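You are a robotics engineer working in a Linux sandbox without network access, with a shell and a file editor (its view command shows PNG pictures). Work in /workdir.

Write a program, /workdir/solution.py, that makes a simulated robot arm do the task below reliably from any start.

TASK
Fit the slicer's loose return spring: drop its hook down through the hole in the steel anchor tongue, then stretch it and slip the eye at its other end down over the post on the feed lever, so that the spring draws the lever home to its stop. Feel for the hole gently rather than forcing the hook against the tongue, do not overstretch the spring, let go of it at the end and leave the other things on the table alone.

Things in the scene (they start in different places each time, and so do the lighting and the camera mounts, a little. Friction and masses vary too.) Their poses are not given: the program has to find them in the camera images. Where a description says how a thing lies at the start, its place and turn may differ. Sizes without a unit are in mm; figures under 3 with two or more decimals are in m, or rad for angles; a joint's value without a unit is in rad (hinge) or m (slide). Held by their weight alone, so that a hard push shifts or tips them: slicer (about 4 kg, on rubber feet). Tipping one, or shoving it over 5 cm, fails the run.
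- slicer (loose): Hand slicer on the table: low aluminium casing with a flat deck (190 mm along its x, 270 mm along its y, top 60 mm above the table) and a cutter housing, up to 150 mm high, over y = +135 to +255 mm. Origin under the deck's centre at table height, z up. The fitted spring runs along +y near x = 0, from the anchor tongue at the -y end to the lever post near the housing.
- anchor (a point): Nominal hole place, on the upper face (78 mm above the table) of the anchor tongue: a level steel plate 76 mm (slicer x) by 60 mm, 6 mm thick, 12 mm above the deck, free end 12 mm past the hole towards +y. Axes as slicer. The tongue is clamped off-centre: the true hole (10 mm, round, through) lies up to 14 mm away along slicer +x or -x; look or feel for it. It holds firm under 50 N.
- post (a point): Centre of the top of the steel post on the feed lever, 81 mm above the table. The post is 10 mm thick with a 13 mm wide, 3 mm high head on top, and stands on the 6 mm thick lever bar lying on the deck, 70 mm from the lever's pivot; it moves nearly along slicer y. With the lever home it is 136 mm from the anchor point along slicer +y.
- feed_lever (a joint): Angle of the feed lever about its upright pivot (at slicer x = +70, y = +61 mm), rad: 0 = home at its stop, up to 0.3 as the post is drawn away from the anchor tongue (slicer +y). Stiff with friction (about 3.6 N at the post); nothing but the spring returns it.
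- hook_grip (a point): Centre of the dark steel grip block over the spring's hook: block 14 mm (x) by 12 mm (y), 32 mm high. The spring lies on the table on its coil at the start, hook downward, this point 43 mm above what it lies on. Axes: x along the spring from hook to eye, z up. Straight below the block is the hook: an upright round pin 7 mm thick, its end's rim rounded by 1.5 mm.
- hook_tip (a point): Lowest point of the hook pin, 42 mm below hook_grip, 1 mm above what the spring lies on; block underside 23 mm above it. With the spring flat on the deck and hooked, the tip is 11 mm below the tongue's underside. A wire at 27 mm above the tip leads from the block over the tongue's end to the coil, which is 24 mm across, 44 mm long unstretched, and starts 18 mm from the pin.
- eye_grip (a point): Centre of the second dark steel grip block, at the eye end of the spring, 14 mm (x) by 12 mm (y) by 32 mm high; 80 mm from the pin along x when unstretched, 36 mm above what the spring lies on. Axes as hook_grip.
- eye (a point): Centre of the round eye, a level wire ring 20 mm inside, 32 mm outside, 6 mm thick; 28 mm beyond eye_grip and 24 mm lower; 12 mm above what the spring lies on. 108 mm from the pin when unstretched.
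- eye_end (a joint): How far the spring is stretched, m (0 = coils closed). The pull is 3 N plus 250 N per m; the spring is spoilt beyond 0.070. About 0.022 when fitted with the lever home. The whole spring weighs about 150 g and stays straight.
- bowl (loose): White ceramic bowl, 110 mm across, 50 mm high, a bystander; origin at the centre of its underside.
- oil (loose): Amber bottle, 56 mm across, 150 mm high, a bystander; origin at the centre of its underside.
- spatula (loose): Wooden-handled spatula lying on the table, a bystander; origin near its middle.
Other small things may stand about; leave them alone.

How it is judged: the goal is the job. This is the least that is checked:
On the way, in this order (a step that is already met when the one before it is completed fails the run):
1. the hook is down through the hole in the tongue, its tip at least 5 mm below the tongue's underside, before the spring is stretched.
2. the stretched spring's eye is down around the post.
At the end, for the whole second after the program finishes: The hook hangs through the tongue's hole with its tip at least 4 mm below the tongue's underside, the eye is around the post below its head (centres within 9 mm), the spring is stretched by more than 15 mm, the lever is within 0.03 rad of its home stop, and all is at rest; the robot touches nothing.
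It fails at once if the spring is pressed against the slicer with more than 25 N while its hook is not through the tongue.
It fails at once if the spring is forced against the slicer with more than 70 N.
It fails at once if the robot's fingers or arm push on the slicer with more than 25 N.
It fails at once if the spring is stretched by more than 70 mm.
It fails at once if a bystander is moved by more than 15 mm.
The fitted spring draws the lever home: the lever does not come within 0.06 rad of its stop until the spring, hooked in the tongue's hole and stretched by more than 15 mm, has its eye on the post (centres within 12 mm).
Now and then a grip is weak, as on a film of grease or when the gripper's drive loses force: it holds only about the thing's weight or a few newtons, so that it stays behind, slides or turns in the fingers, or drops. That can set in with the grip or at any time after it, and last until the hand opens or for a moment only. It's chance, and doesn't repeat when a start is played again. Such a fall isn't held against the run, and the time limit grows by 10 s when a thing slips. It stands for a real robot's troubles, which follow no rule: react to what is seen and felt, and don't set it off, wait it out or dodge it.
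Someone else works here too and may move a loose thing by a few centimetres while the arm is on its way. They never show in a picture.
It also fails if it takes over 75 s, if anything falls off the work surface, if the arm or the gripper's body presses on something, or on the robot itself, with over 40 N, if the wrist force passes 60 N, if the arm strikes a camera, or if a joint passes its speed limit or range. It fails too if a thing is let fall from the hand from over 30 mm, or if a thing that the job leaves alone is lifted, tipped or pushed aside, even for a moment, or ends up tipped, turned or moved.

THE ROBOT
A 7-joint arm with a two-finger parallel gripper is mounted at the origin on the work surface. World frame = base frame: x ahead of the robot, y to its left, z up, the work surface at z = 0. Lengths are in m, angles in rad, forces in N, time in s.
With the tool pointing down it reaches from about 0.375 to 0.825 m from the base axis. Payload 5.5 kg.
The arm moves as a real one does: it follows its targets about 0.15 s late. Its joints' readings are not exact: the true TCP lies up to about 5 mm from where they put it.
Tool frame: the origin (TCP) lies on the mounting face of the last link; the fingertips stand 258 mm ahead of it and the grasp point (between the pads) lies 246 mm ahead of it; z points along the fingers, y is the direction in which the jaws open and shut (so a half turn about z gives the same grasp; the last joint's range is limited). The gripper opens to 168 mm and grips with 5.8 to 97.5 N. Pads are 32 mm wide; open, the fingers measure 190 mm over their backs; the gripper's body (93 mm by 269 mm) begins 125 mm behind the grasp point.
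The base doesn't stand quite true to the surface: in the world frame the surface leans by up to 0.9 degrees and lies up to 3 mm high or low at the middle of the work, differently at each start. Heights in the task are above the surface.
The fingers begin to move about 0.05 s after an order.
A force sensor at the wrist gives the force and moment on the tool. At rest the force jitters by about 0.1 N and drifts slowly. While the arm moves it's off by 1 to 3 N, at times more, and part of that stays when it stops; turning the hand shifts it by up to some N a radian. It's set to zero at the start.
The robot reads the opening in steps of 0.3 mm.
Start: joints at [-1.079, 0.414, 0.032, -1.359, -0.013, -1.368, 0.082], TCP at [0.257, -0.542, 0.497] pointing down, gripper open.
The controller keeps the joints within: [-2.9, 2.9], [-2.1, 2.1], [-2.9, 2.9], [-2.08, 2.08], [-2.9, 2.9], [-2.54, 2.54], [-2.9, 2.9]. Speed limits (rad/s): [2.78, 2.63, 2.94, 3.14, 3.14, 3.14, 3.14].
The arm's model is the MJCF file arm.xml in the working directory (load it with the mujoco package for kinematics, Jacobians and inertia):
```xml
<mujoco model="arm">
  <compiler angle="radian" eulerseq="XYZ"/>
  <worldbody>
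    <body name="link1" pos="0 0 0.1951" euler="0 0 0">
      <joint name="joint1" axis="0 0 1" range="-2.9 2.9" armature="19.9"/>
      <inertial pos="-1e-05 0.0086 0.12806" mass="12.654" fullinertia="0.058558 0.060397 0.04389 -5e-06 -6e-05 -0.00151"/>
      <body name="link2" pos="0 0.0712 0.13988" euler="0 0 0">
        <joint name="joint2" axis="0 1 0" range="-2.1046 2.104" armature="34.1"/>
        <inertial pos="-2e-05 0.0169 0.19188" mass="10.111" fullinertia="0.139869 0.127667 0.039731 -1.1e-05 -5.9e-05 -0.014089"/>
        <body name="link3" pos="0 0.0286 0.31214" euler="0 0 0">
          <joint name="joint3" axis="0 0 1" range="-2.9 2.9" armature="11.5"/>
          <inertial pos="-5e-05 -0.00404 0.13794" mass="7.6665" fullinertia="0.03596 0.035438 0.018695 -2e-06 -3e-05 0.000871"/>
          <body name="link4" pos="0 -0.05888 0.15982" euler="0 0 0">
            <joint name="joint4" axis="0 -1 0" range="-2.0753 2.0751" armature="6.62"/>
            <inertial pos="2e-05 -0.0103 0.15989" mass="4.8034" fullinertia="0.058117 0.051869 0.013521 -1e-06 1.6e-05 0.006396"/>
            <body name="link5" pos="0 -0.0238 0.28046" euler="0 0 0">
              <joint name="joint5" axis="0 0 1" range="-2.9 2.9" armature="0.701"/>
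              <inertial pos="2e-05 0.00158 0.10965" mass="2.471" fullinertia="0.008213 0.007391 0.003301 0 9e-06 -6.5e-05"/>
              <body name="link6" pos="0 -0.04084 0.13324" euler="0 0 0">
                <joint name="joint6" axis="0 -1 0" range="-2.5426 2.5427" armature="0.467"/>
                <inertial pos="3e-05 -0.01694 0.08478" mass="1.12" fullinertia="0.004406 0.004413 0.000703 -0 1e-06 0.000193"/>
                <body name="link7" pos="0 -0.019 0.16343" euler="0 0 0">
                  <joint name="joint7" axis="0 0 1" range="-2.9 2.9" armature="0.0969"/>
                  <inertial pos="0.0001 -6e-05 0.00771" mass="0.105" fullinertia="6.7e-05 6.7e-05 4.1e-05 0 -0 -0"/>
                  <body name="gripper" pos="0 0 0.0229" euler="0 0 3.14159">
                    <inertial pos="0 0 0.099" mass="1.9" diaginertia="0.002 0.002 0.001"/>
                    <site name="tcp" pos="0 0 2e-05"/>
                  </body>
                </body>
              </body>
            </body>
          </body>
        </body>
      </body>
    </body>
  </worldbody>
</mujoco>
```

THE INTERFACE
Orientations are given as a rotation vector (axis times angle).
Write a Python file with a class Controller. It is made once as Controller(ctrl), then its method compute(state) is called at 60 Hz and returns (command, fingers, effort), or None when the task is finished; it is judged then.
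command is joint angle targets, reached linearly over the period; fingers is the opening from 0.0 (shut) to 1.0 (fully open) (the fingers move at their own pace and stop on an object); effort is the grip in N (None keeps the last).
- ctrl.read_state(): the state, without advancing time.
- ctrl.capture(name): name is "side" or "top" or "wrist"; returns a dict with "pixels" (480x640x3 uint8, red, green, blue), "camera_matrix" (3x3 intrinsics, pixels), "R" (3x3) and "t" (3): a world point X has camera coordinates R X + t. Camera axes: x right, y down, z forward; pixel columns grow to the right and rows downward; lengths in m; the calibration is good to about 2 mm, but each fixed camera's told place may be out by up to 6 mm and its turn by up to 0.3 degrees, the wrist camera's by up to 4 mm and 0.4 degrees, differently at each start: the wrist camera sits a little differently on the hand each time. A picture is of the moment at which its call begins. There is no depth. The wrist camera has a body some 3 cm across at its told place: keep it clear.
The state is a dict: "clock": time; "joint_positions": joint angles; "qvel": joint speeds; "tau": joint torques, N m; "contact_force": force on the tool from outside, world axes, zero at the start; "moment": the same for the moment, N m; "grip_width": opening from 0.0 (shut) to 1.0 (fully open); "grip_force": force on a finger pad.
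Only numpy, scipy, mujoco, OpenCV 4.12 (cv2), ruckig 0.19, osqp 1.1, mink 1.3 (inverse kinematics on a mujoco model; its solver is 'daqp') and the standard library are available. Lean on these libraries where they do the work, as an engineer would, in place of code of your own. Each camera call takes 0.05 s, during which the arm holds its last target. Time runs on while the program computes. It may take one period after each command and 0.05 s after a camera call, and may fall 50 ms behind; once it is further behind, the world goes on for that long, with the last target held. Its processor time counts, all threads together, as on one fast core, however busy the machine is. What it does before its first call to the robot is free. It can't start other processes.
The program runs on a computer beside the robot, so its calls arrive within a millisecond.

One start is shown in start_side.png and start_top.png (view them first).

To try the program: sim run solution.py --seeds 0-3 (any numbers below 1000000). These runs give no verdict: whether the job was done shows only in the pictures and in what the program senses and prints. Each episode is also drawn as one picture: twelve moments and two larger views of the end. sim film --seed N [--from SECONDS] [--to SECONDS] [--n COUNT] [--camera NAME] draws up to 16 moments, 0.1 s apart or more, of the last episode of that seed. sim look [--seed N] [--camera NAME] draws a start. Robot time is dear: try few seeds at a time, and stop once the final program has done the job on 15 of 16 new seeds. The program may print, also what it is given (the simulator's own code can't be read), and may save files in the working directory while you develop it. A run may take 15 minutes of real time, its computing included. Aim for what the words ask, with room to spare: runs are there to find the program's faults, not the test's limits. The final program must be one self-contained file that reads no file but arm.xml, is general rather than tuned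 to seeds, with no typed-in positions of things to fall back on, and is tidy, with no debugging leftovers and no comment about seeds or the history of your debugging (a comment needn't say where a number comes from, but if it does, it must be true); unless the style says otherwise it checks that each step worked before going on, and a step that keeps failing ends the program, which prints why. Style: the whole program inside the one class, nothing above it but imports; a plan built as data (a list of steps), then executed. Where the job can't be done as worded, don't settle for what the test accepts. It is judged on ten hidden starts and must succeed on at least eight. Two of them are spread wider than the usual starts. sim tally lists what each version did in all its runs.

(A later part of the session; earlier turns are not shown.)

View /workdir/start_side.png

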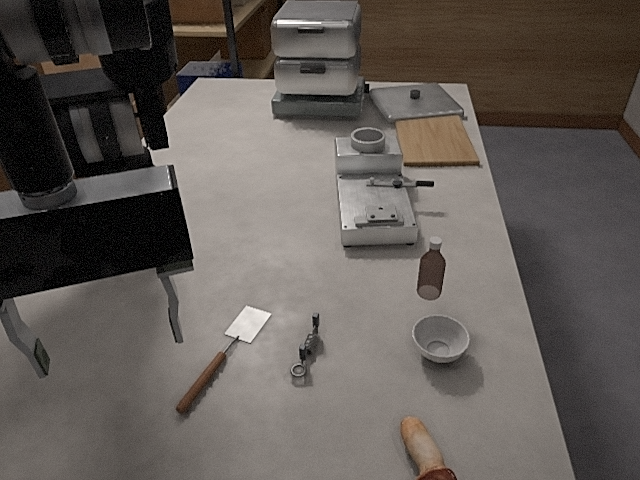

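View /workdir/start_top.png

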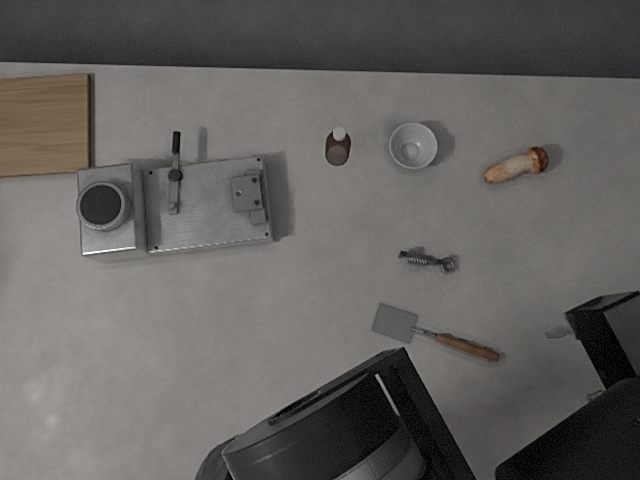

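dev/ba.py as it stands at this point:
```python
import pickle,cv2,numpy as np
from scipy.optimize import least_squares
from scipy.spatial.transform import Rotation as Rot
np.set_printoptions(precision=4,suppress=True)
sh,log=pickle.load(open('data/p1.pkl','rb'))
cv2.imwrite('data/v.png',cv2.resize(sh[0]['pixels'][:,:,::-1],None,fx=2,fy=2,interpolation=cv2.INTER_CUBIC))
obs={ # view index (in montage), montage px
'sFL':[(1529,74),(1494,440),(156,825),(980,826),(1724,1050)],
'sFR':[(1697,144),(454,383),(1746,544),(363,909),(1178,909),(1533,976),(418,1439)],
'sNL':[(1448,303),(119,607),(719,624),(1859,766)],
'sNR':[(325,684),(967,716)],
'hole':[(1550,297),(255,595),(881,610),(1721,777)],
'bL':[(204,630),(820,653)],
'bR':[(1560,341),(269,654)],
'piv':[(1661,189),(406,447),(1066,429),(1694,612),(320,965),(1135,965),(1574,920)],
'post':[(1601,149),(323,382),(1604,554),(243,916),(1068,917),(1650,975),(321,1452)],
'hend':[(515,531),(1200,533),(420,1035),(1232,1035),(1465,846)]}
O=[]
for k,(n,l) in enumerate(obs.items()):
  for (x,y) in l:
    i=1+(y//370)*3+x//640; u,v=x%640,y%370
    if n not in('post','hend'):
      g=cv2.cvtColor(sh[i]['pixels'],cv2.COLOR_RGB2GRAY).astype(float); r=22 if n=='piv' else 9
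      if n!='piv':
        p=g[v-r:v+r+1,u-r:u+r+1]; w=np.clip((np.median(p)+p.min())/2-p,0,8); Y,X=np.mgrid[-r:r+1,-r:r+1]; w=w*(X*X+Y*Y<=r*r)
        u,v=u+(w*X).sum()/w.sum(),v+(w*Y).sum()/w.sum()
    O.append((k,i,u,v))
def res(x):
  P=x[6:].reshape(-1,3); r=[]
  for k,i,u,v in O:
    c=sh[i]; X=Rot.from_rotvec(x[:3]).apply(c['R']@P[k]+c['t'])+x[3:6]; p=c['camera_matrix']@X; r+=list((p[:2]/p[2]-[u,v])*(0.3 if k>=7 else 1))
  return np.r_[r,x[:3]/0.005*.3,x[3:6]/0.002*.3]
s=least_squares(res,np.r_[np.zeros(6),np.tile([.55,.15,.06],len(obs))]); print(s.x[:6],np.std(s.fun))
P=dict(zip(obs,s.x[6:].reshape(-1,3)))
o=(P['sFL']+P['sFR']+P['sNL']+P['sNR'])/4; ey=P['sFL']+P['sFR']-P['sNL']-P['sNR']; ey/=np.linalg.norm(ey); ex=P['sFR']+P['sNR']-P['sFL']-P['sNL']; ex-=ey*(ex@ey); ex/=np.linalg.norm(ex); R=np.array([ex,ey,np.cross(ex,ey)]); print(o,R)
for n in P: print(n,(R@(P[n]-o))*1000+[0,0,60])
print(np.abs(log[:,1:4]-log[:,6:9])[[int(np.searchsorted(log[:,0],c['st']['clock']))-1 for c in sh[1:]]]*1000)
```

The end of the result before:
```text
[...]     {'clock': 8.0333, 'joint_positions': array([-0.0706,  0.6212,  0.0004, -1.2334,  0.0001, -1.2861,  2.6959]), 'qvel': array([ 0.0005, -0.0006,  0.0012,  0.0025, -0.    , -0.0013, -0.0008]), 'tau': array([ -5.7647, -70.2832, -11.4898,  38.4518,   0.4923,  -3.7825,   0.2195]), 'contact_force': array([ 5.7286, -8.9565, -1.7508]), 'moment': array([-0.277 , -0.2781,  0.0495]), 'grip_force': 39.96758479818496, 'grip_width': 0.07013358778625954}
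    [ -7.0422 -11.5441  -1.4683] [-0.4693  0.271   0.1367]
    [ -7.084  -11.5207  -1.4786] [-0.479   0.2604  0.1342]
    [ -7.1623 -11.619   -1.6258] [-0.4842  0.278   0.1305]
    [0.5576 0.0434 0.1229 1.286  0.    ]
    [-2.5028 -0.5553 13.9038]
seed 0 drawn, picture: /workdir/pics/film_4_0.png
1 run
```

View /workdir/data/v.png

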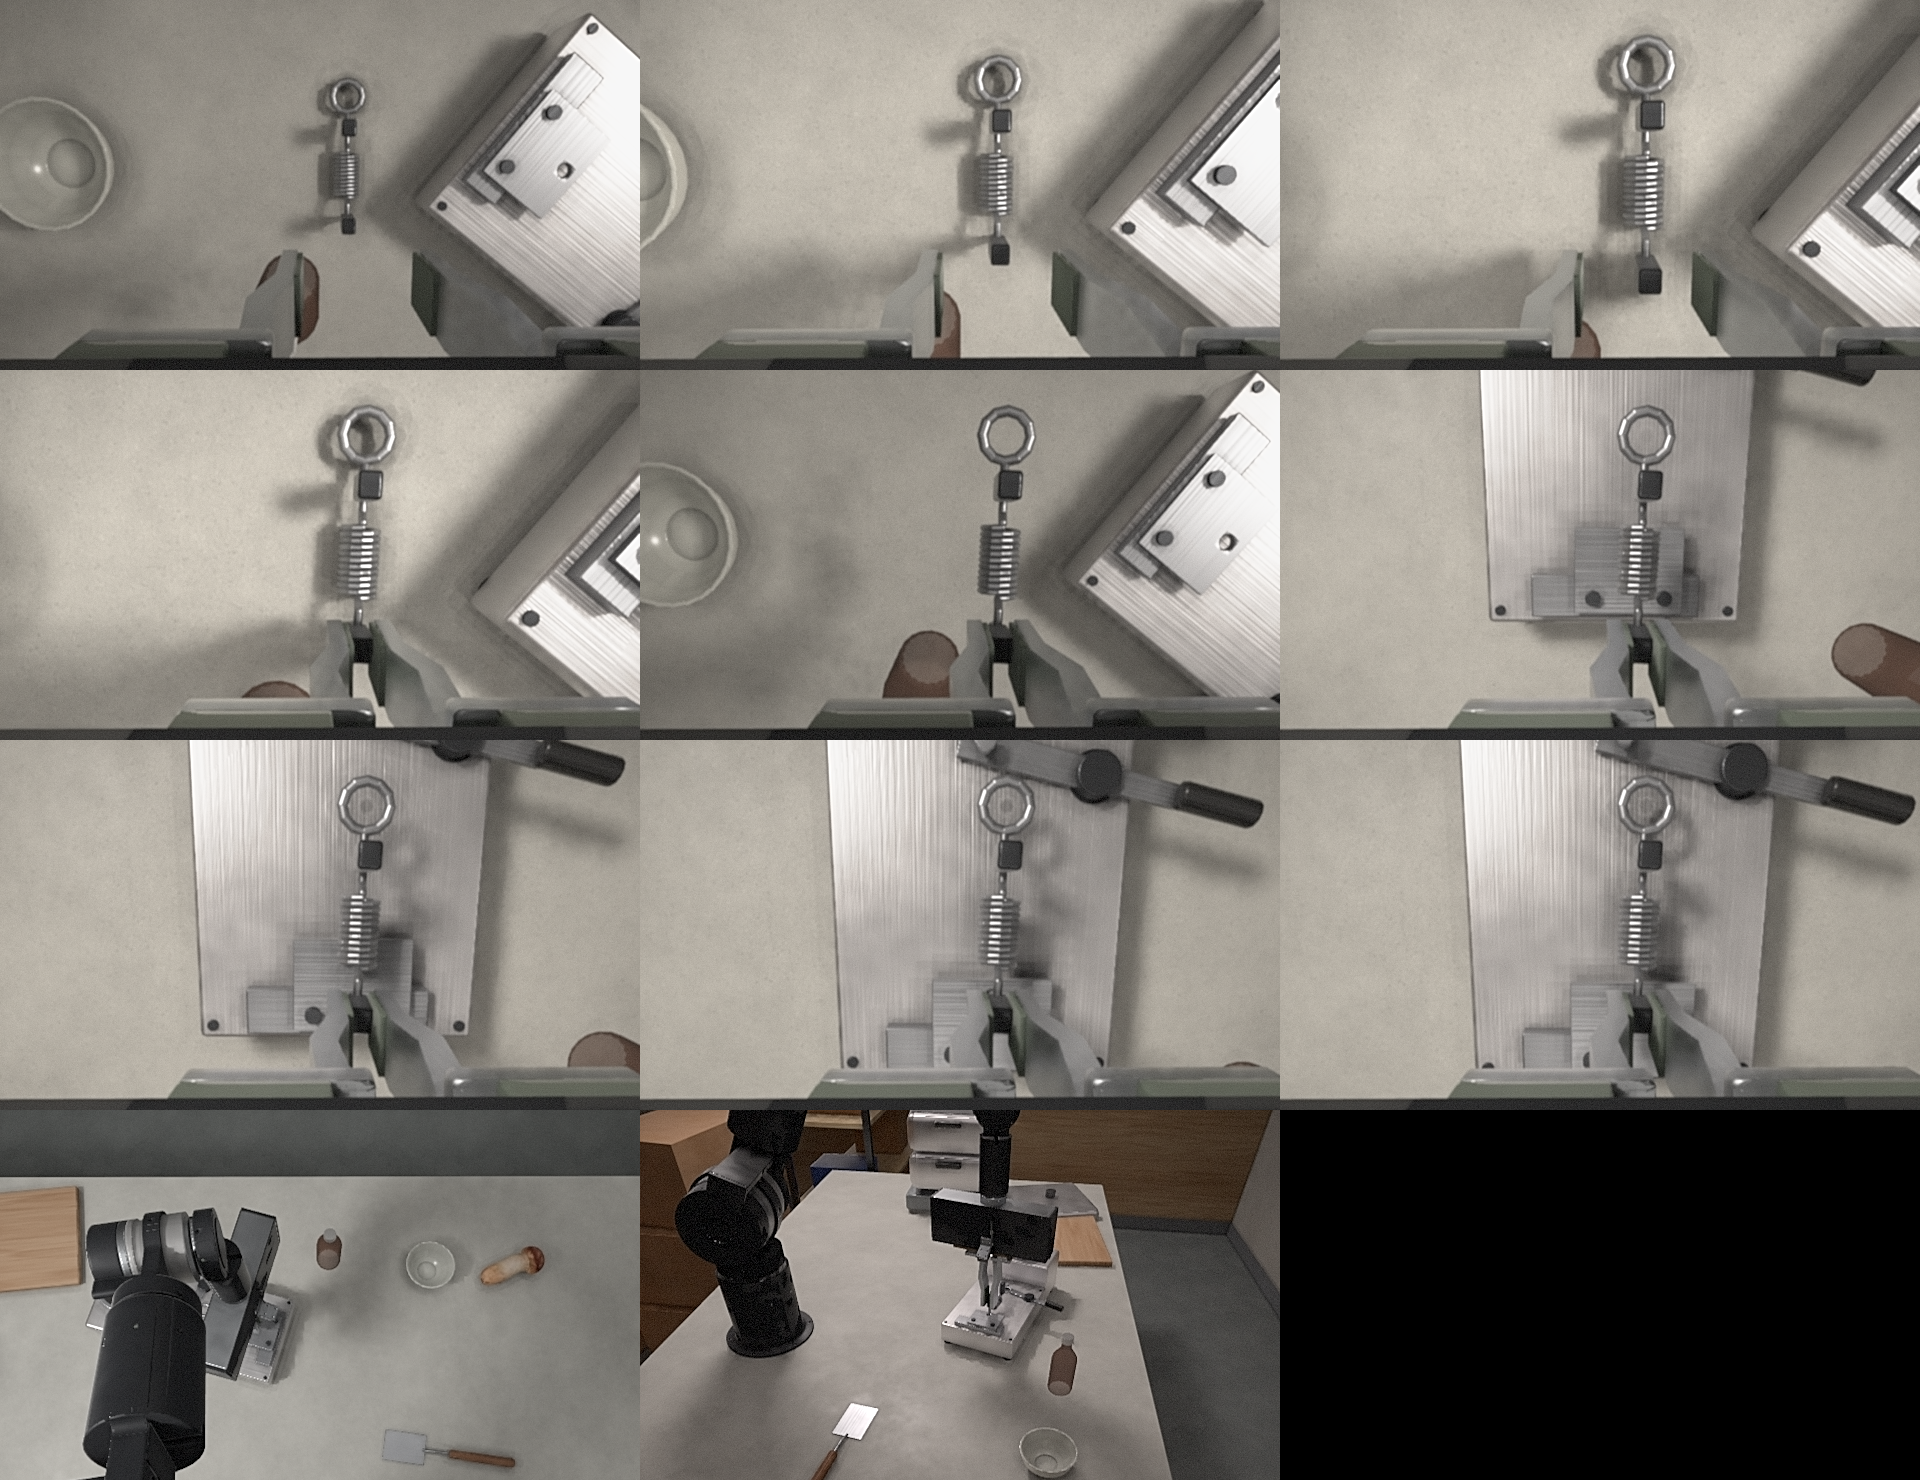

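```bash
cd /workdir; python -c "
import pickle,cv2,numpy as np
np.set_printoptions(precision=4,suppress=True,linewidth=200)
sh,log=pickle.load(open('data/p2.pkl','rb'))
a=[cv2.resize(sh[i]['pixels'][20:320,310:410,::-1],None,fx=4,fy=4,interpolation=cv2.INTER_CUBIC) for i in (2,3,5,8)]
cv2.imwrite('data/v.png',np.hstack(a))
i=np.argmax(log[:,11]>2); print(log[i-15:i+40:2][:,[0,3,8,9,10,11,12,13,14]])
print(log[300:400:4][:,[0,15,16]])
print(log[::25][:,[0,4,8,9,10,11,12,13,14]])
"; python -c "import matplotlib"
```

View /workdir/data/v.png

```text
[[ 0.5167  0.2451  0.2463 -1.0777 -1.9202 -1.1082 -0.2129  0.1775 -0.0073]
 [ 0.55    0.2442  0.2457 -1.0116 -1.664  -1.7139 -0.2089  0.1653 -0.0018]
 [ 0.5833  0.2434  0.2453 -2.6788 -2.1474 -1.0746 -0.2071  0.1437 -0.0075]
 [ 0.6167  0.2425  0.2448 -1.1262 -1.5423 -0.8052 -0.1935  0.1082  0.0001]
 [ 0.65    0.2416  0.2444  0.0547 -0.4064  0.1224 -0.15    0.056   0.0048]
 [ 0.6833  0.2407  0.244  -0.8229 -1.1672  0.494  -0.1259  0.0294 -0.0018]
 [ 0.7167  0.2398  0.2435  0.4699 -2.7423  0.0705 -0.1051 -0.0218 -0.0032]
 [ 0.75    0.2389  0.243  -0.0412 -2.9373  1.1403 -0.0794 -0.0662 -0.0018]
 [ 0.7833  0.2381  0.2425  1.1063 -1.7016  0.4637 -0.0546 -0.0822 -0.0038]
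 [ 0.8167  0.2372  0.2419  0.9659 -1.8131  0.9103 -0.0548 -0.1063 -0.0017]
 [ 0.85    0.2363  0.2411  3.6657 -3.3554  0.2894 -0.0736 -0.124  -0.0013]
 [ 0.8833  0.2354  0.2405  2.6253 -2.9172 -0.7637 -0.0745 -0.1348 -0.0001]
 [ 0.9167  0.2345  0.2398  3.5033 -2.9796 -3.1325 -0.0673 -0.1349 -0.0043]
 [ 0.95    0.2336  0.2395  4.5345 -4.4854  0.1338 -0.1703 -0.2736  0.0033]
 [ 0.9833  0.2327  0.2388  3.3282 -3.76   -1.184  -0.0845 -0.1697 -0.0004]
 [ 1.0167  0.2319  0.2379  5.6892 -2.4007 -0.2849 -0.0734 -0.1091  0.0043]
 [ 1.05    0.231   0.237   4.1589 -2.6867  0.4663 -0.0744 -0.0889  0.0007]
 [ 1.0833  0.2301  0.2363  4.1842 -1.8144  0.699  -0.0932 -0.105  -0.0031]
 [ 1.1167  0.2292  0.2355  3.7477 -3.0082  0.1244 -0.1206 -0.1192  0.0064]
 [ 1.15    0.2283  0.2348  5.7085 -4.072   0.1118 -0.1385 -0.1318  0.0047]
 [ 1.1833  0.2274  0.234   6.1352 -5.5519  0.1896 -0.1788 -0.2116  0.0119]
 [ 1.2167  0.2266  0.2332  7.467  -4.71   -1.1131 -0.2    -0.2492  0.0073]
 [ 1.25    0.2257  0.2323  5.3516 -5.1893  0.1451 -0.1879 -0.196   0.0095]
 [ 1.2833  0.2249  0.2314  4.297  -5.3857  0.4291 -0.1796 -0.182   0.0186]
 [ 1.3167  0.2241  0.2306  4.1538 -5.8847 -0.6594 -0.1788 -0.1981  0.0207]
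 [ 1.35    0.2233  0.2297  5.4508 -4.4902 -1.9159 -0.1704 -0.218   0.0101]
 [ 1.3833  0.2227  0.2288  7.3171 -4.1358  0.5467 -0.1427 -0.2637  0.0181]
 [ 1.4167  0.2221  0.2278  6.2097 -5.9503 -1.2493 -0.1331 -0.2804  0.0114]]
[[ 5.15    0.3507  0.    ]
 [ 5.2167  0.3507  0.    ]
 [ 5.2833  0.3507  0.    ]
 [ 5.4     0.3507  0.    ]
 [ 5.4667  0.3356  0.    ]
 [ 5.5333  0.2688  0.    ]
 [ 5.6     0.187   0.    ]
 [ 5.6667  0.1019  0.0026]
 [ 5.7333  0.0701 39.9939]
 [ 5.8     0.0701 39.9761]
 [ 5.8667  0.0701 39.9757]
 [ 5.9333  0.0701 39.9748]
 [ 6.      0.0701 39.9766]
 [ 6.0667  0.0701 39.9755]
 [ 6.1333  0.0701 39.9754]
 [ 6.2     0.0701 39.9752]
 [ 6.2667  0.0701 39.9751]
 [ 6.3333  0.0701 39.9753]
 [ 6.4     0.0701 39.9749]
 [ 6.4667  0.0701 39.9751]
 [ 6.5333  0.0701 39.9755]
 [ 6.65    0.0701 39.9754]
 [ 6.7167  0.0701 39.9748]
 [ 6.7833  0.0701 39.9734]
 [ 6.85    0.0701 39.9669]]
[[  0.      -1.1279   0.25     0.       0.       0.      -0.0018  -0.0011  -0.0027]
 [  0.4667  -1.3335   0.2474  -1.1129  -2.2538  -0.3669  -0.2267   0.1792   0.0136]
 [  0.8833  -1.9254   0.2405   2.6253  -2.9172  -0.7637  -0.0745  -0.1348  -0.0001]
 [  1.3     -2.5232   0.231    4.1107  -5.9433  -0.2601  -0.1758  -0.1944   0.0165]
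 [  1.7167  -2.766    0.2198   7.6853  -5.9432  -0.4405  -0.1015  -0.3574   0.0406]
 [  2.1333  -2.7661   0.2126   5.8084  -8.8015   0.7633  -0.3133  -0.2272   0.0358]
 [  2.55    -2.7661   0.2001   5.6529  -8.984   -0.157   -0.3131  -0.1868   0.0373]
 [  3.0167  -2.7661   0.1987   5.3584  -9.5278   1.5949  -0.3146  -0.1868   0.0429]
 [  3.4333  -2.7661   0.1276   5.544   -8.7718  -0.097   -0.3164  -0.1889   0.0411]
 [  3.85    -2.7661   0.1004   5.6481  -8.9716   0.1265  -0.3129  -0.1935   0.0421]
 [  4.3167  -2.7661   0.1      5.5348  -8.7007   0.1614  -0.3031  -0.1871   0.0374]
 [  4.7333  -2.7661   0.0578   6.0737  -9.3615  -0.6808  -0.3072  -0.1882   0.0412]
 [  5.15    -2.7661   0.0451   5.4028  -8.9621  -0.0854  -0.3136  -0.2      0.0449]
 [  5.6167  -2.7661   0.0455   5.4465  -8.7762   0.127   -0.3133  -0.1864   0.0436]
 [  6.0333  -2.7661   0.0459   5.6736  -8.855   -0.719   -0.2766  -0.2064   0.0446]
 [  6.45    -2.7661   0.0459   5.5724  -8.8127  -0.7214  -0.2775  -0.202    0.0391]
 [  6.9167  -2.7661   0.0486   5.6729  -8.8673  -3.2206  -0.2828  -0.3633   0.0443]
 [  7.3333  -2.7661   0.1378   6.1655  -9.2605  -0.3254  -0.2745  -0.2544   0.0437]
 [  7.75    -2.7661   0.1699   5.5666  -8.7275  -1.8376  -0.2765  -0.2553   0.0427]
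 [  8.2167  -2.7562   0.1707   5.7599  -8.8345  -1.6035  -0.2699  -0.2692   0.0498]
 [  8.6333  -2.3341   0.1677   6.4343  -8.7001  -2.7208  -0.2346  -0.2994   0.0306]
 [  9.05    -1.6675   0.1686   3.832   -3.7002  -1.2132  -0.0269  -0.1911   0.0023]
 [  9.4667  -1.0008   0.1687   0.923   -0.804   -1.4059   0.0634  -0.0152   0.008 ]
 [  9.8833  -0.3341   0.1688  -4.4385  -0.7512  -1.8161   0.0261   0.1944   0.0297]
 [ 10.3      0.3325   0.169   -7.4602  -4.0157  -1.0594  -0.1286   0.3225   0.0608]
 [ 10.7167   0.9949   0.1691  -8.3017  -8.706   -0.2529  -0.3313   0.3467   0.1115]
 [ 11.1333   1.2856   0.1695  -7.6949 -11.5246  -1.512   -0.4434   0.3136   0.1422]
 [ 11.55     1.286    0.1698  -7.0166 -11.4061  -1.637   -0.4734   0.2752   0.1385]
 [ 12.0167   1.286    0.1682  -7.4232 -13.123   -0.5578  -0.5997   0.3103   0.1292]
 [ 12.4333   1.286    0.1391  -7.0071 -11.5523  -0.9699  -0.4907   0.2256   0.136 ]
 [ 12.9      1.286    0.1391  -6.9972 -11.3842  -1.4967  -0.4754   0.2648   0.1336]
 [ 13.3167   1.286    0.1373  -6.5337 -10.9635  -1.4779  -0.3597   0.2314   0.1275]
 [ 13.7333   1.286    0.1348  -7.0841 -11.5623  -1.4966  -0.4824   0.2706   0.1291]
 [ 14.2      1.286    0.1349  -7.1292 -11.5055  -1.6153  -0.4744   0.2818   0.1425]
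 [ 14.6167   1.286    0.1349  -7.1994 -11.7237  -1.6358  -0.4812   0.2785   0.1365]
 [ 15.0333   1.286    0.1317  -7.263  -11.7333  -1.6345  -0.4826   0.2936   0.1311]
 [ 15.45     1.286    0.1278  -6.9921 -11.3768  -1.4552  -0.4811   0.2816   0.1299]
 [ 15.8667   1.286    0.1244  -7.1176 -11.264   -1.5433  -0.4784   0.2749   0.1348]
 [ 16.2833   1.286    0.1236  -9.7051 -12.091   12.0044  -0.6341   0.9861   0.1406]
 [ 16.7      1.286    0.1236  -9.5777 -12.1842  12.1289  -0.6343   0.9858   0.1392]]
Traceback (most recent call last):
  File "<string>", line 1, in <module>
    import matplotlib
ModuleNotFoundError: No module named 'matplotlib'
```

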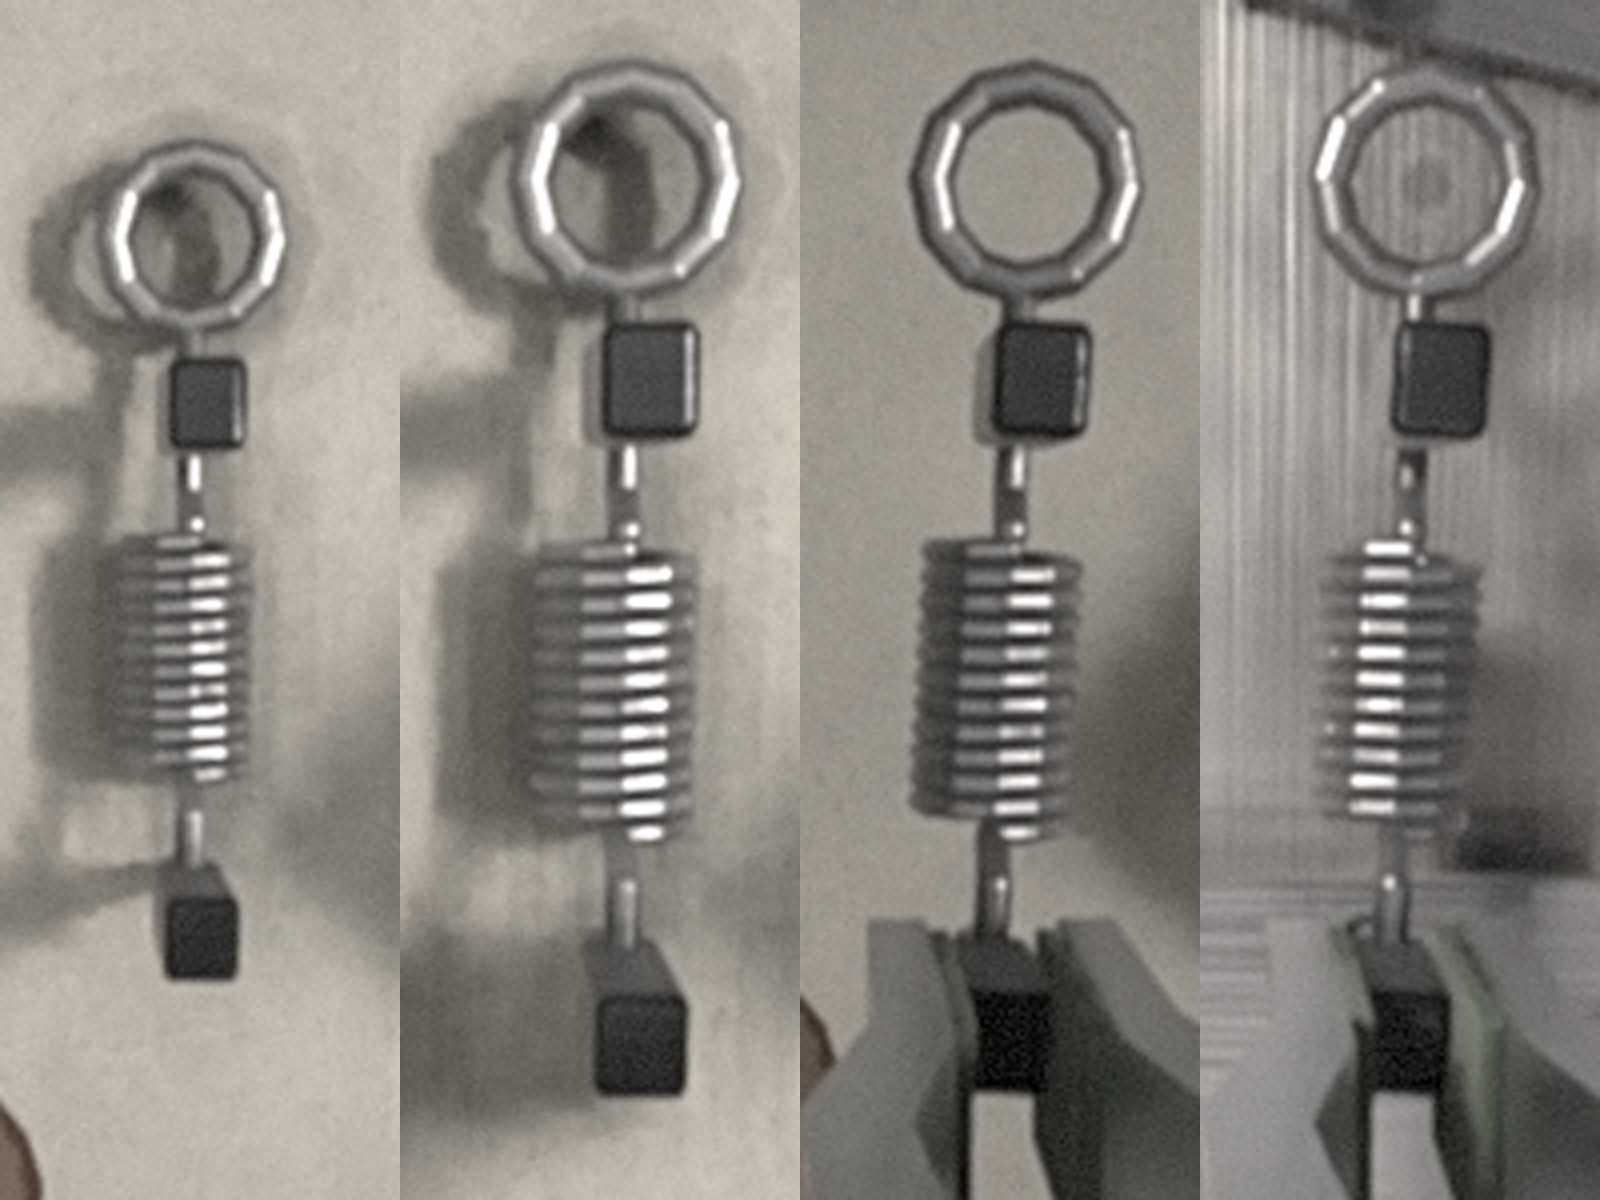

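```bash
cd /workdir; cat > dev/rect.py <<'E'
import pickle,cv2,numpy as np
from scipy.spatial.transform import Rotation as Rot
sh,log=pickle.load(open('data/p1.pkl','rb'))
dR=Rot.from_rotvec([ 0.0002,-0.0075,0.0055]).as_matrix(); dt=np.array([0.0033,0.0008,0.0002])
Rs=np.array([[ 0.9597,-0.281,-0.0064],[ 0.2811,0.9597,0.0045],[ 0.0048,-0.0061,1.]]).T; o=np.array([0.5697,0.1129,0.064])-Rs@[0,-0.0055,0.0605]
def rect(i,x0,x1,y0,y1,z,s=5):
    c=sh[i]; X,Y=np.meshgrid(np.arange(x0,x1,1/s),np.arange(y1,y0,-1/s)); P=np.stack([X,Y,X*0+z],-1)/1000@Rs.T+o
    p=((P@c['R'].T+c['t'])@dR.T+dt)@c['camera_matrix'].T; p=(p[...,:2]/p[...,2:]).astype('f4')
    im=cv2.remap(c['pixels'][:,:,::-1].copy(),p,None,cv2.INTER_CUBIC)
    for x in range(-200,300,10):
        u=int((x-x0)*s); v=int((y1-x)*s)
        cv2.putText(im,str(x),(u-8,12),0,.35,(0,0,255)); cv2.putText(im,str(x),(0,v+4),0,.35,(0,0,255))
        for y in range(-200,300,10): cv2.circle(im,(u,int((y1-y)*s)),1,(0,255,0),-1)
    return im
a=np.hstack([rect(4,-100,100,-140,-50,78),rect(5,-100,100,-140,-50,60.5)])
b=np.hstack([rect(7,-20,180,20,125,66),rect(8,-20,180,20,125,66)])
c=np.hstack([rect(10,-100,100,120,270,150),rect(10,-100,100,120,270,120)])
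cv2.imwrite('data/v.png',np.vstack([a,b,c]))
sh2=pickle.load(open('data/p2.pkl','rb'))[0]
cv2.imwrite('data/w.png',np.vstack([np.hstack([cv2.resize(c['pixels'][235:355,x:x+120,::-1],None,fx=6,fy=6,interpolation=cv2.INTER_CUBIC) for x in xs]) for c,xs in ((pickle.load(open('data/s_0.pkl','rb'))['wrist'],(130,480)),(sh2[2],(240,380)))]))
E
python dev/rect.py
```

View /workdir/data/v.png

View /workdir/data/w.png

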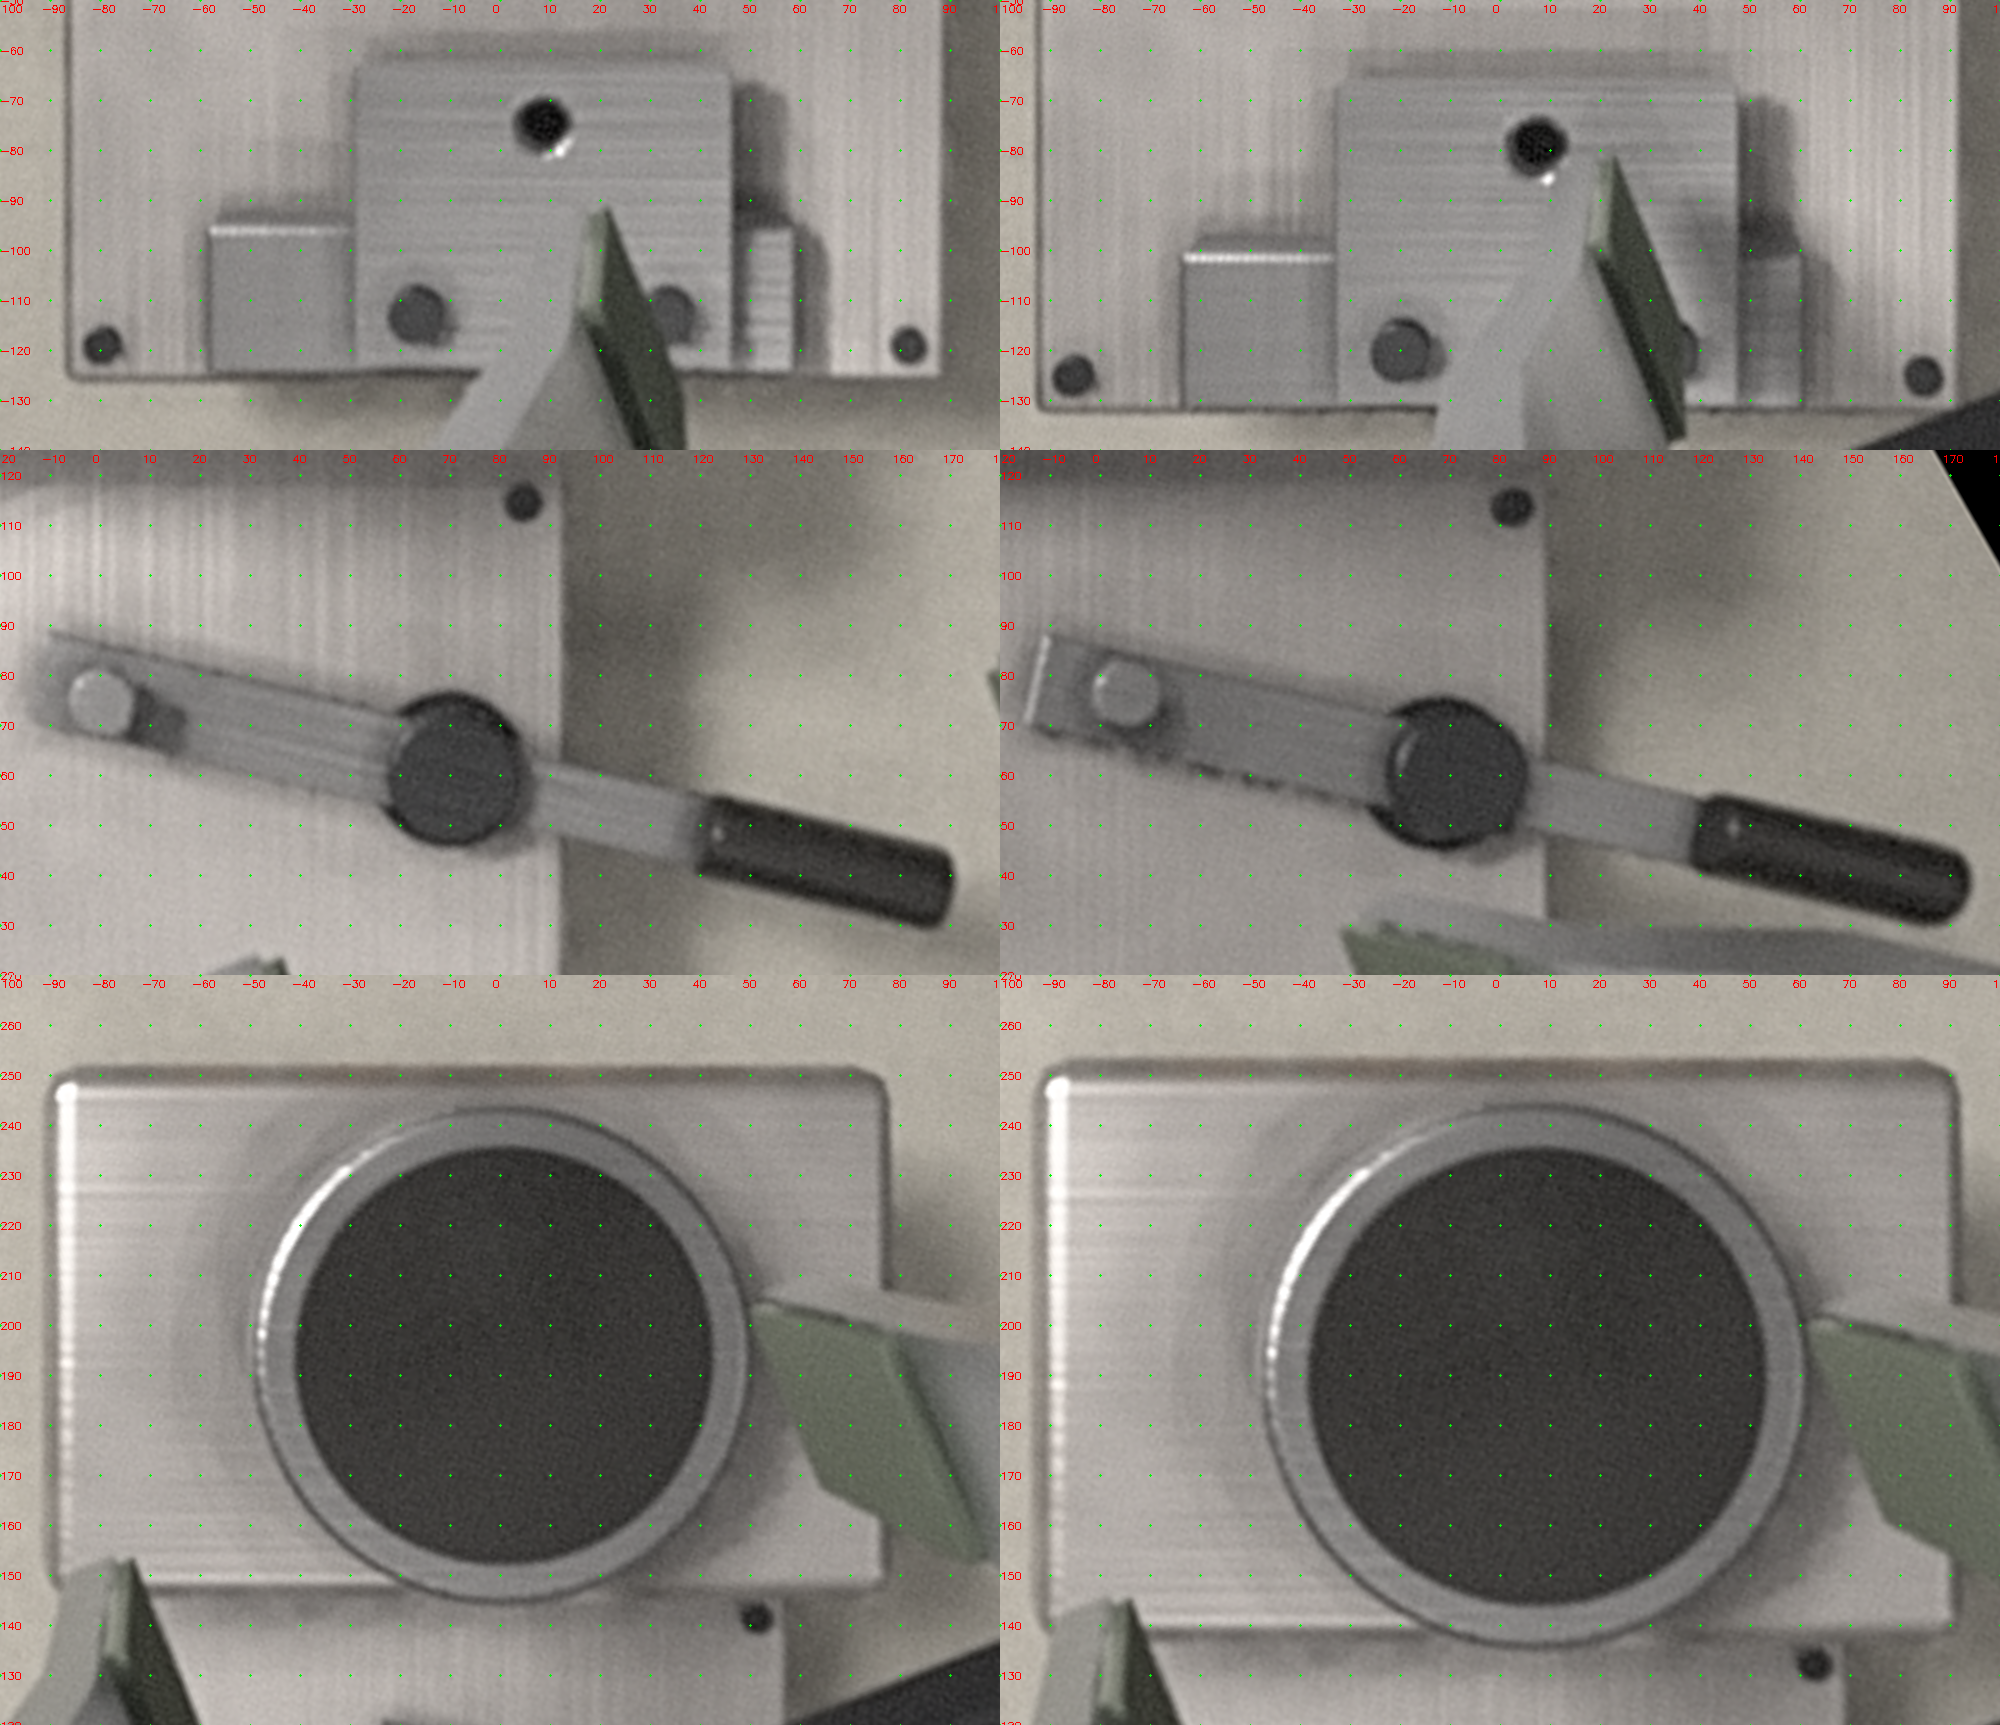

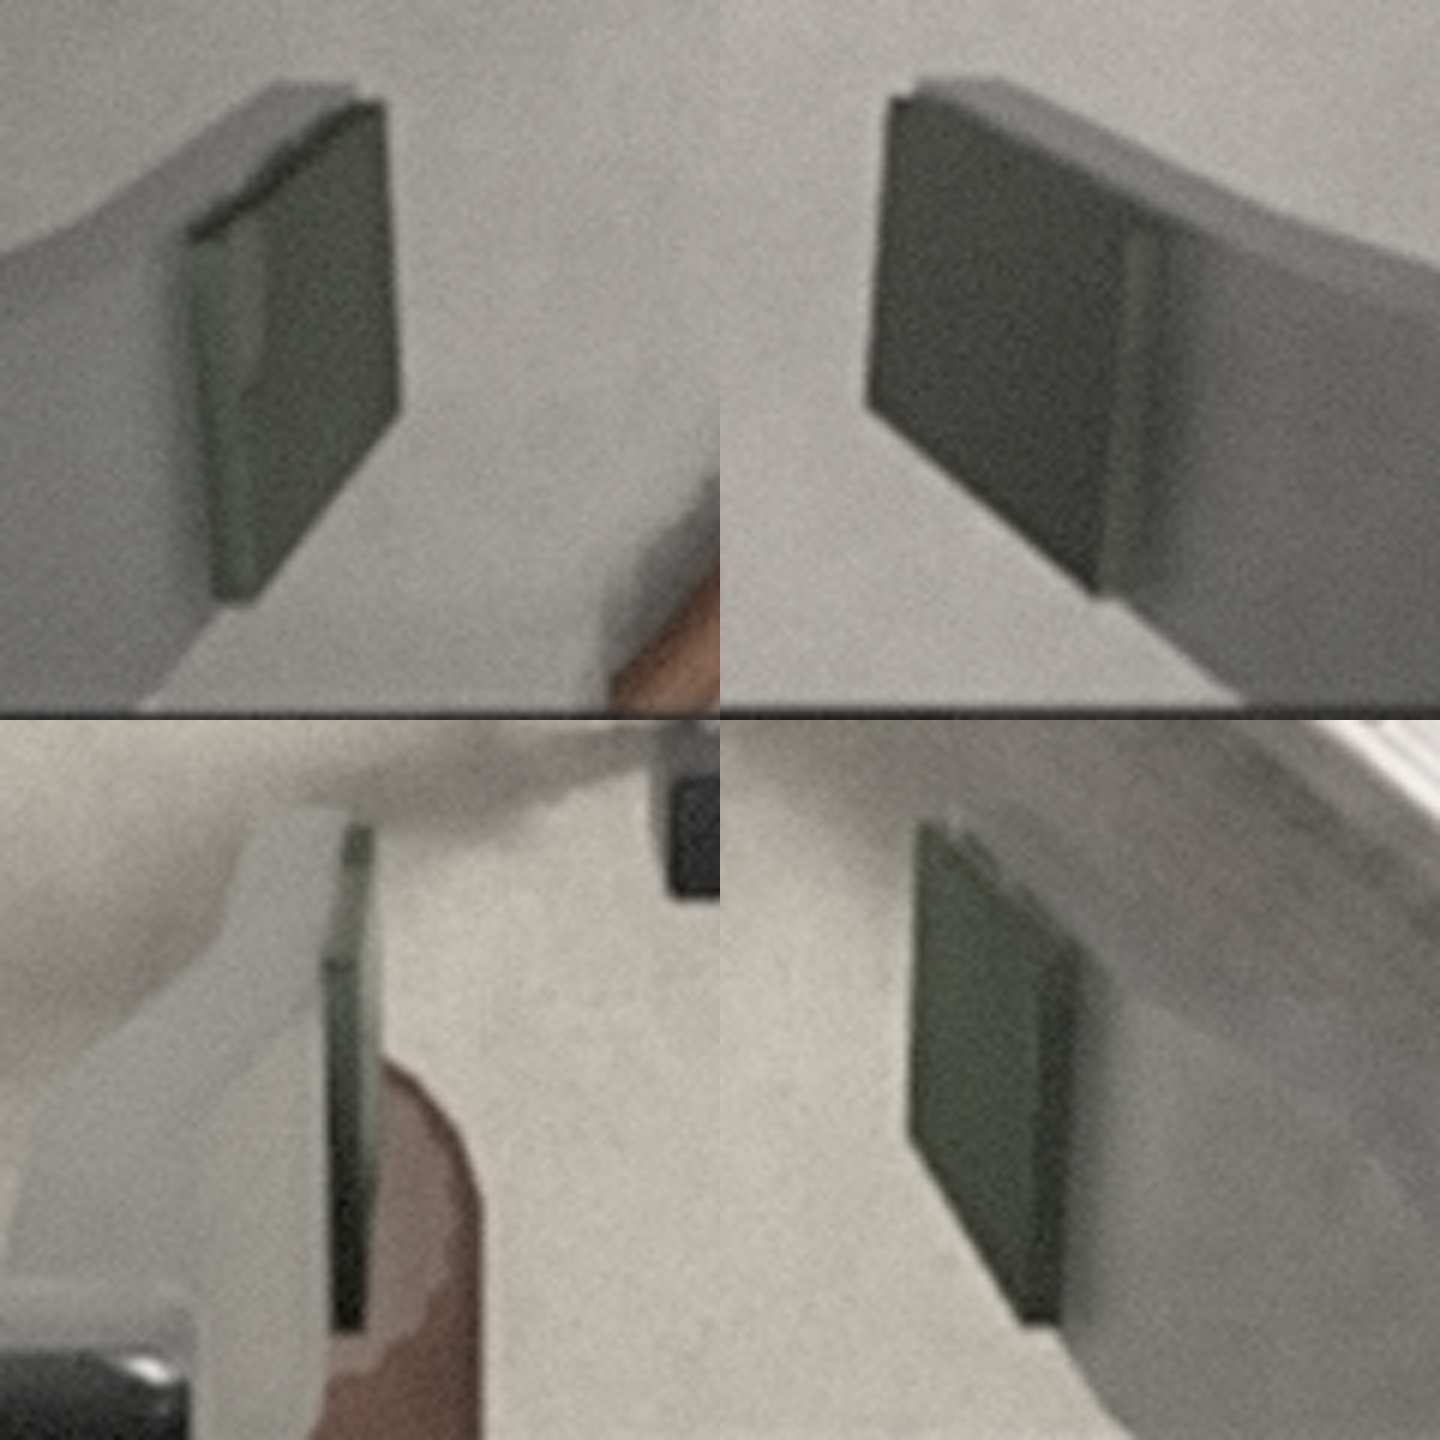

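```bash
cd /workdir; cat > dev/pad.py <<'E'
import pickle,numpy as np
from scipy.spatial.transform import Rotation as Rot
np.set_printoptions(precision=1,suppress=True)
c=pickle.load(open('data/p2.pkl','rb'))[0][2]; Rt,pt=c['fk']
dR=Rot.from_rotvec([ 0.0002,-0.0075,0.0055]).as_matrix(); dt=np.array([0.0033,0.0008,0.0002])
for corr in (0,1):
  R,t=(dR@c['R'],dR@c['t']+dt) if corr else (c['R'],c['t'])
  C=Rt.T@(-R.T@t-pt)
  for (x0,u,v,y) in [(130,385,100,-84),(130,402,410,-84),(130,252,603,-84),(480,170,97,84),(480,146,407,84),(480,378,597,84),(380,198,102,29.5),(380,188,415,29.5),(380,303,605,29.5)]:
    r=Rt.T@R.T@np.linalg.solve(c['camera_matrix'],[x0+(u+.5)/6-.5,235+(v+.5)/6-.5,1]); print((C+r*(y/1000-C[1])/r[1])*1000, (C+r*(.258-C[2])/r[2])*1000)
  print()
E
python dev/pad.py
```

```text
[ 15.1 -84.  250.8] [ 13.5 -86.  258. ]
[-13.1 -84.  250.8] [-15.6 -86.  258. ]
[-13.1 -84.  209.1] [ -34.4 -101.   258. ]
[ 12.7  84.  261.7] [ 13.6  82.4 258. ]
[-16.7  84.  261.5] [-15.5  82.5 258. ]
[-16.2  84.  217.1] [-34.  105.4 258. ]
[ 15.2  29.5 249.3] [ 13.2  31.3 258. ]
[-12.7  29.5 248.3] [-16.2  31.6 258. ]
[-12.2  29.5 206.4] [-34.7  42.9 258. ]

[ 16.7 -84.  245.8] [ 13.9 -87.4 258. ]
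[-11.1 -84.  246.5] [-15.2 -87.2 258. ]
[-10.7 -84.  204.8] [ -34.  -101.9  258. ]
[ 13.4  84.  264.2] [ 14.9  81.3 258. ]
[-16.2  84.  263.5] [-14.3  81.6 258. ]
[-15.9  84.  219.2] [-32.7 104.8 258. ]
[ 14.7  29.5 255.8] [ 14.2  30.  258. ]
[-13.7  29.5 253.9] [-15.2  30.4 258. ]
[-13.6  29.5 211.9] [-33.7  41.9 258. ]
```

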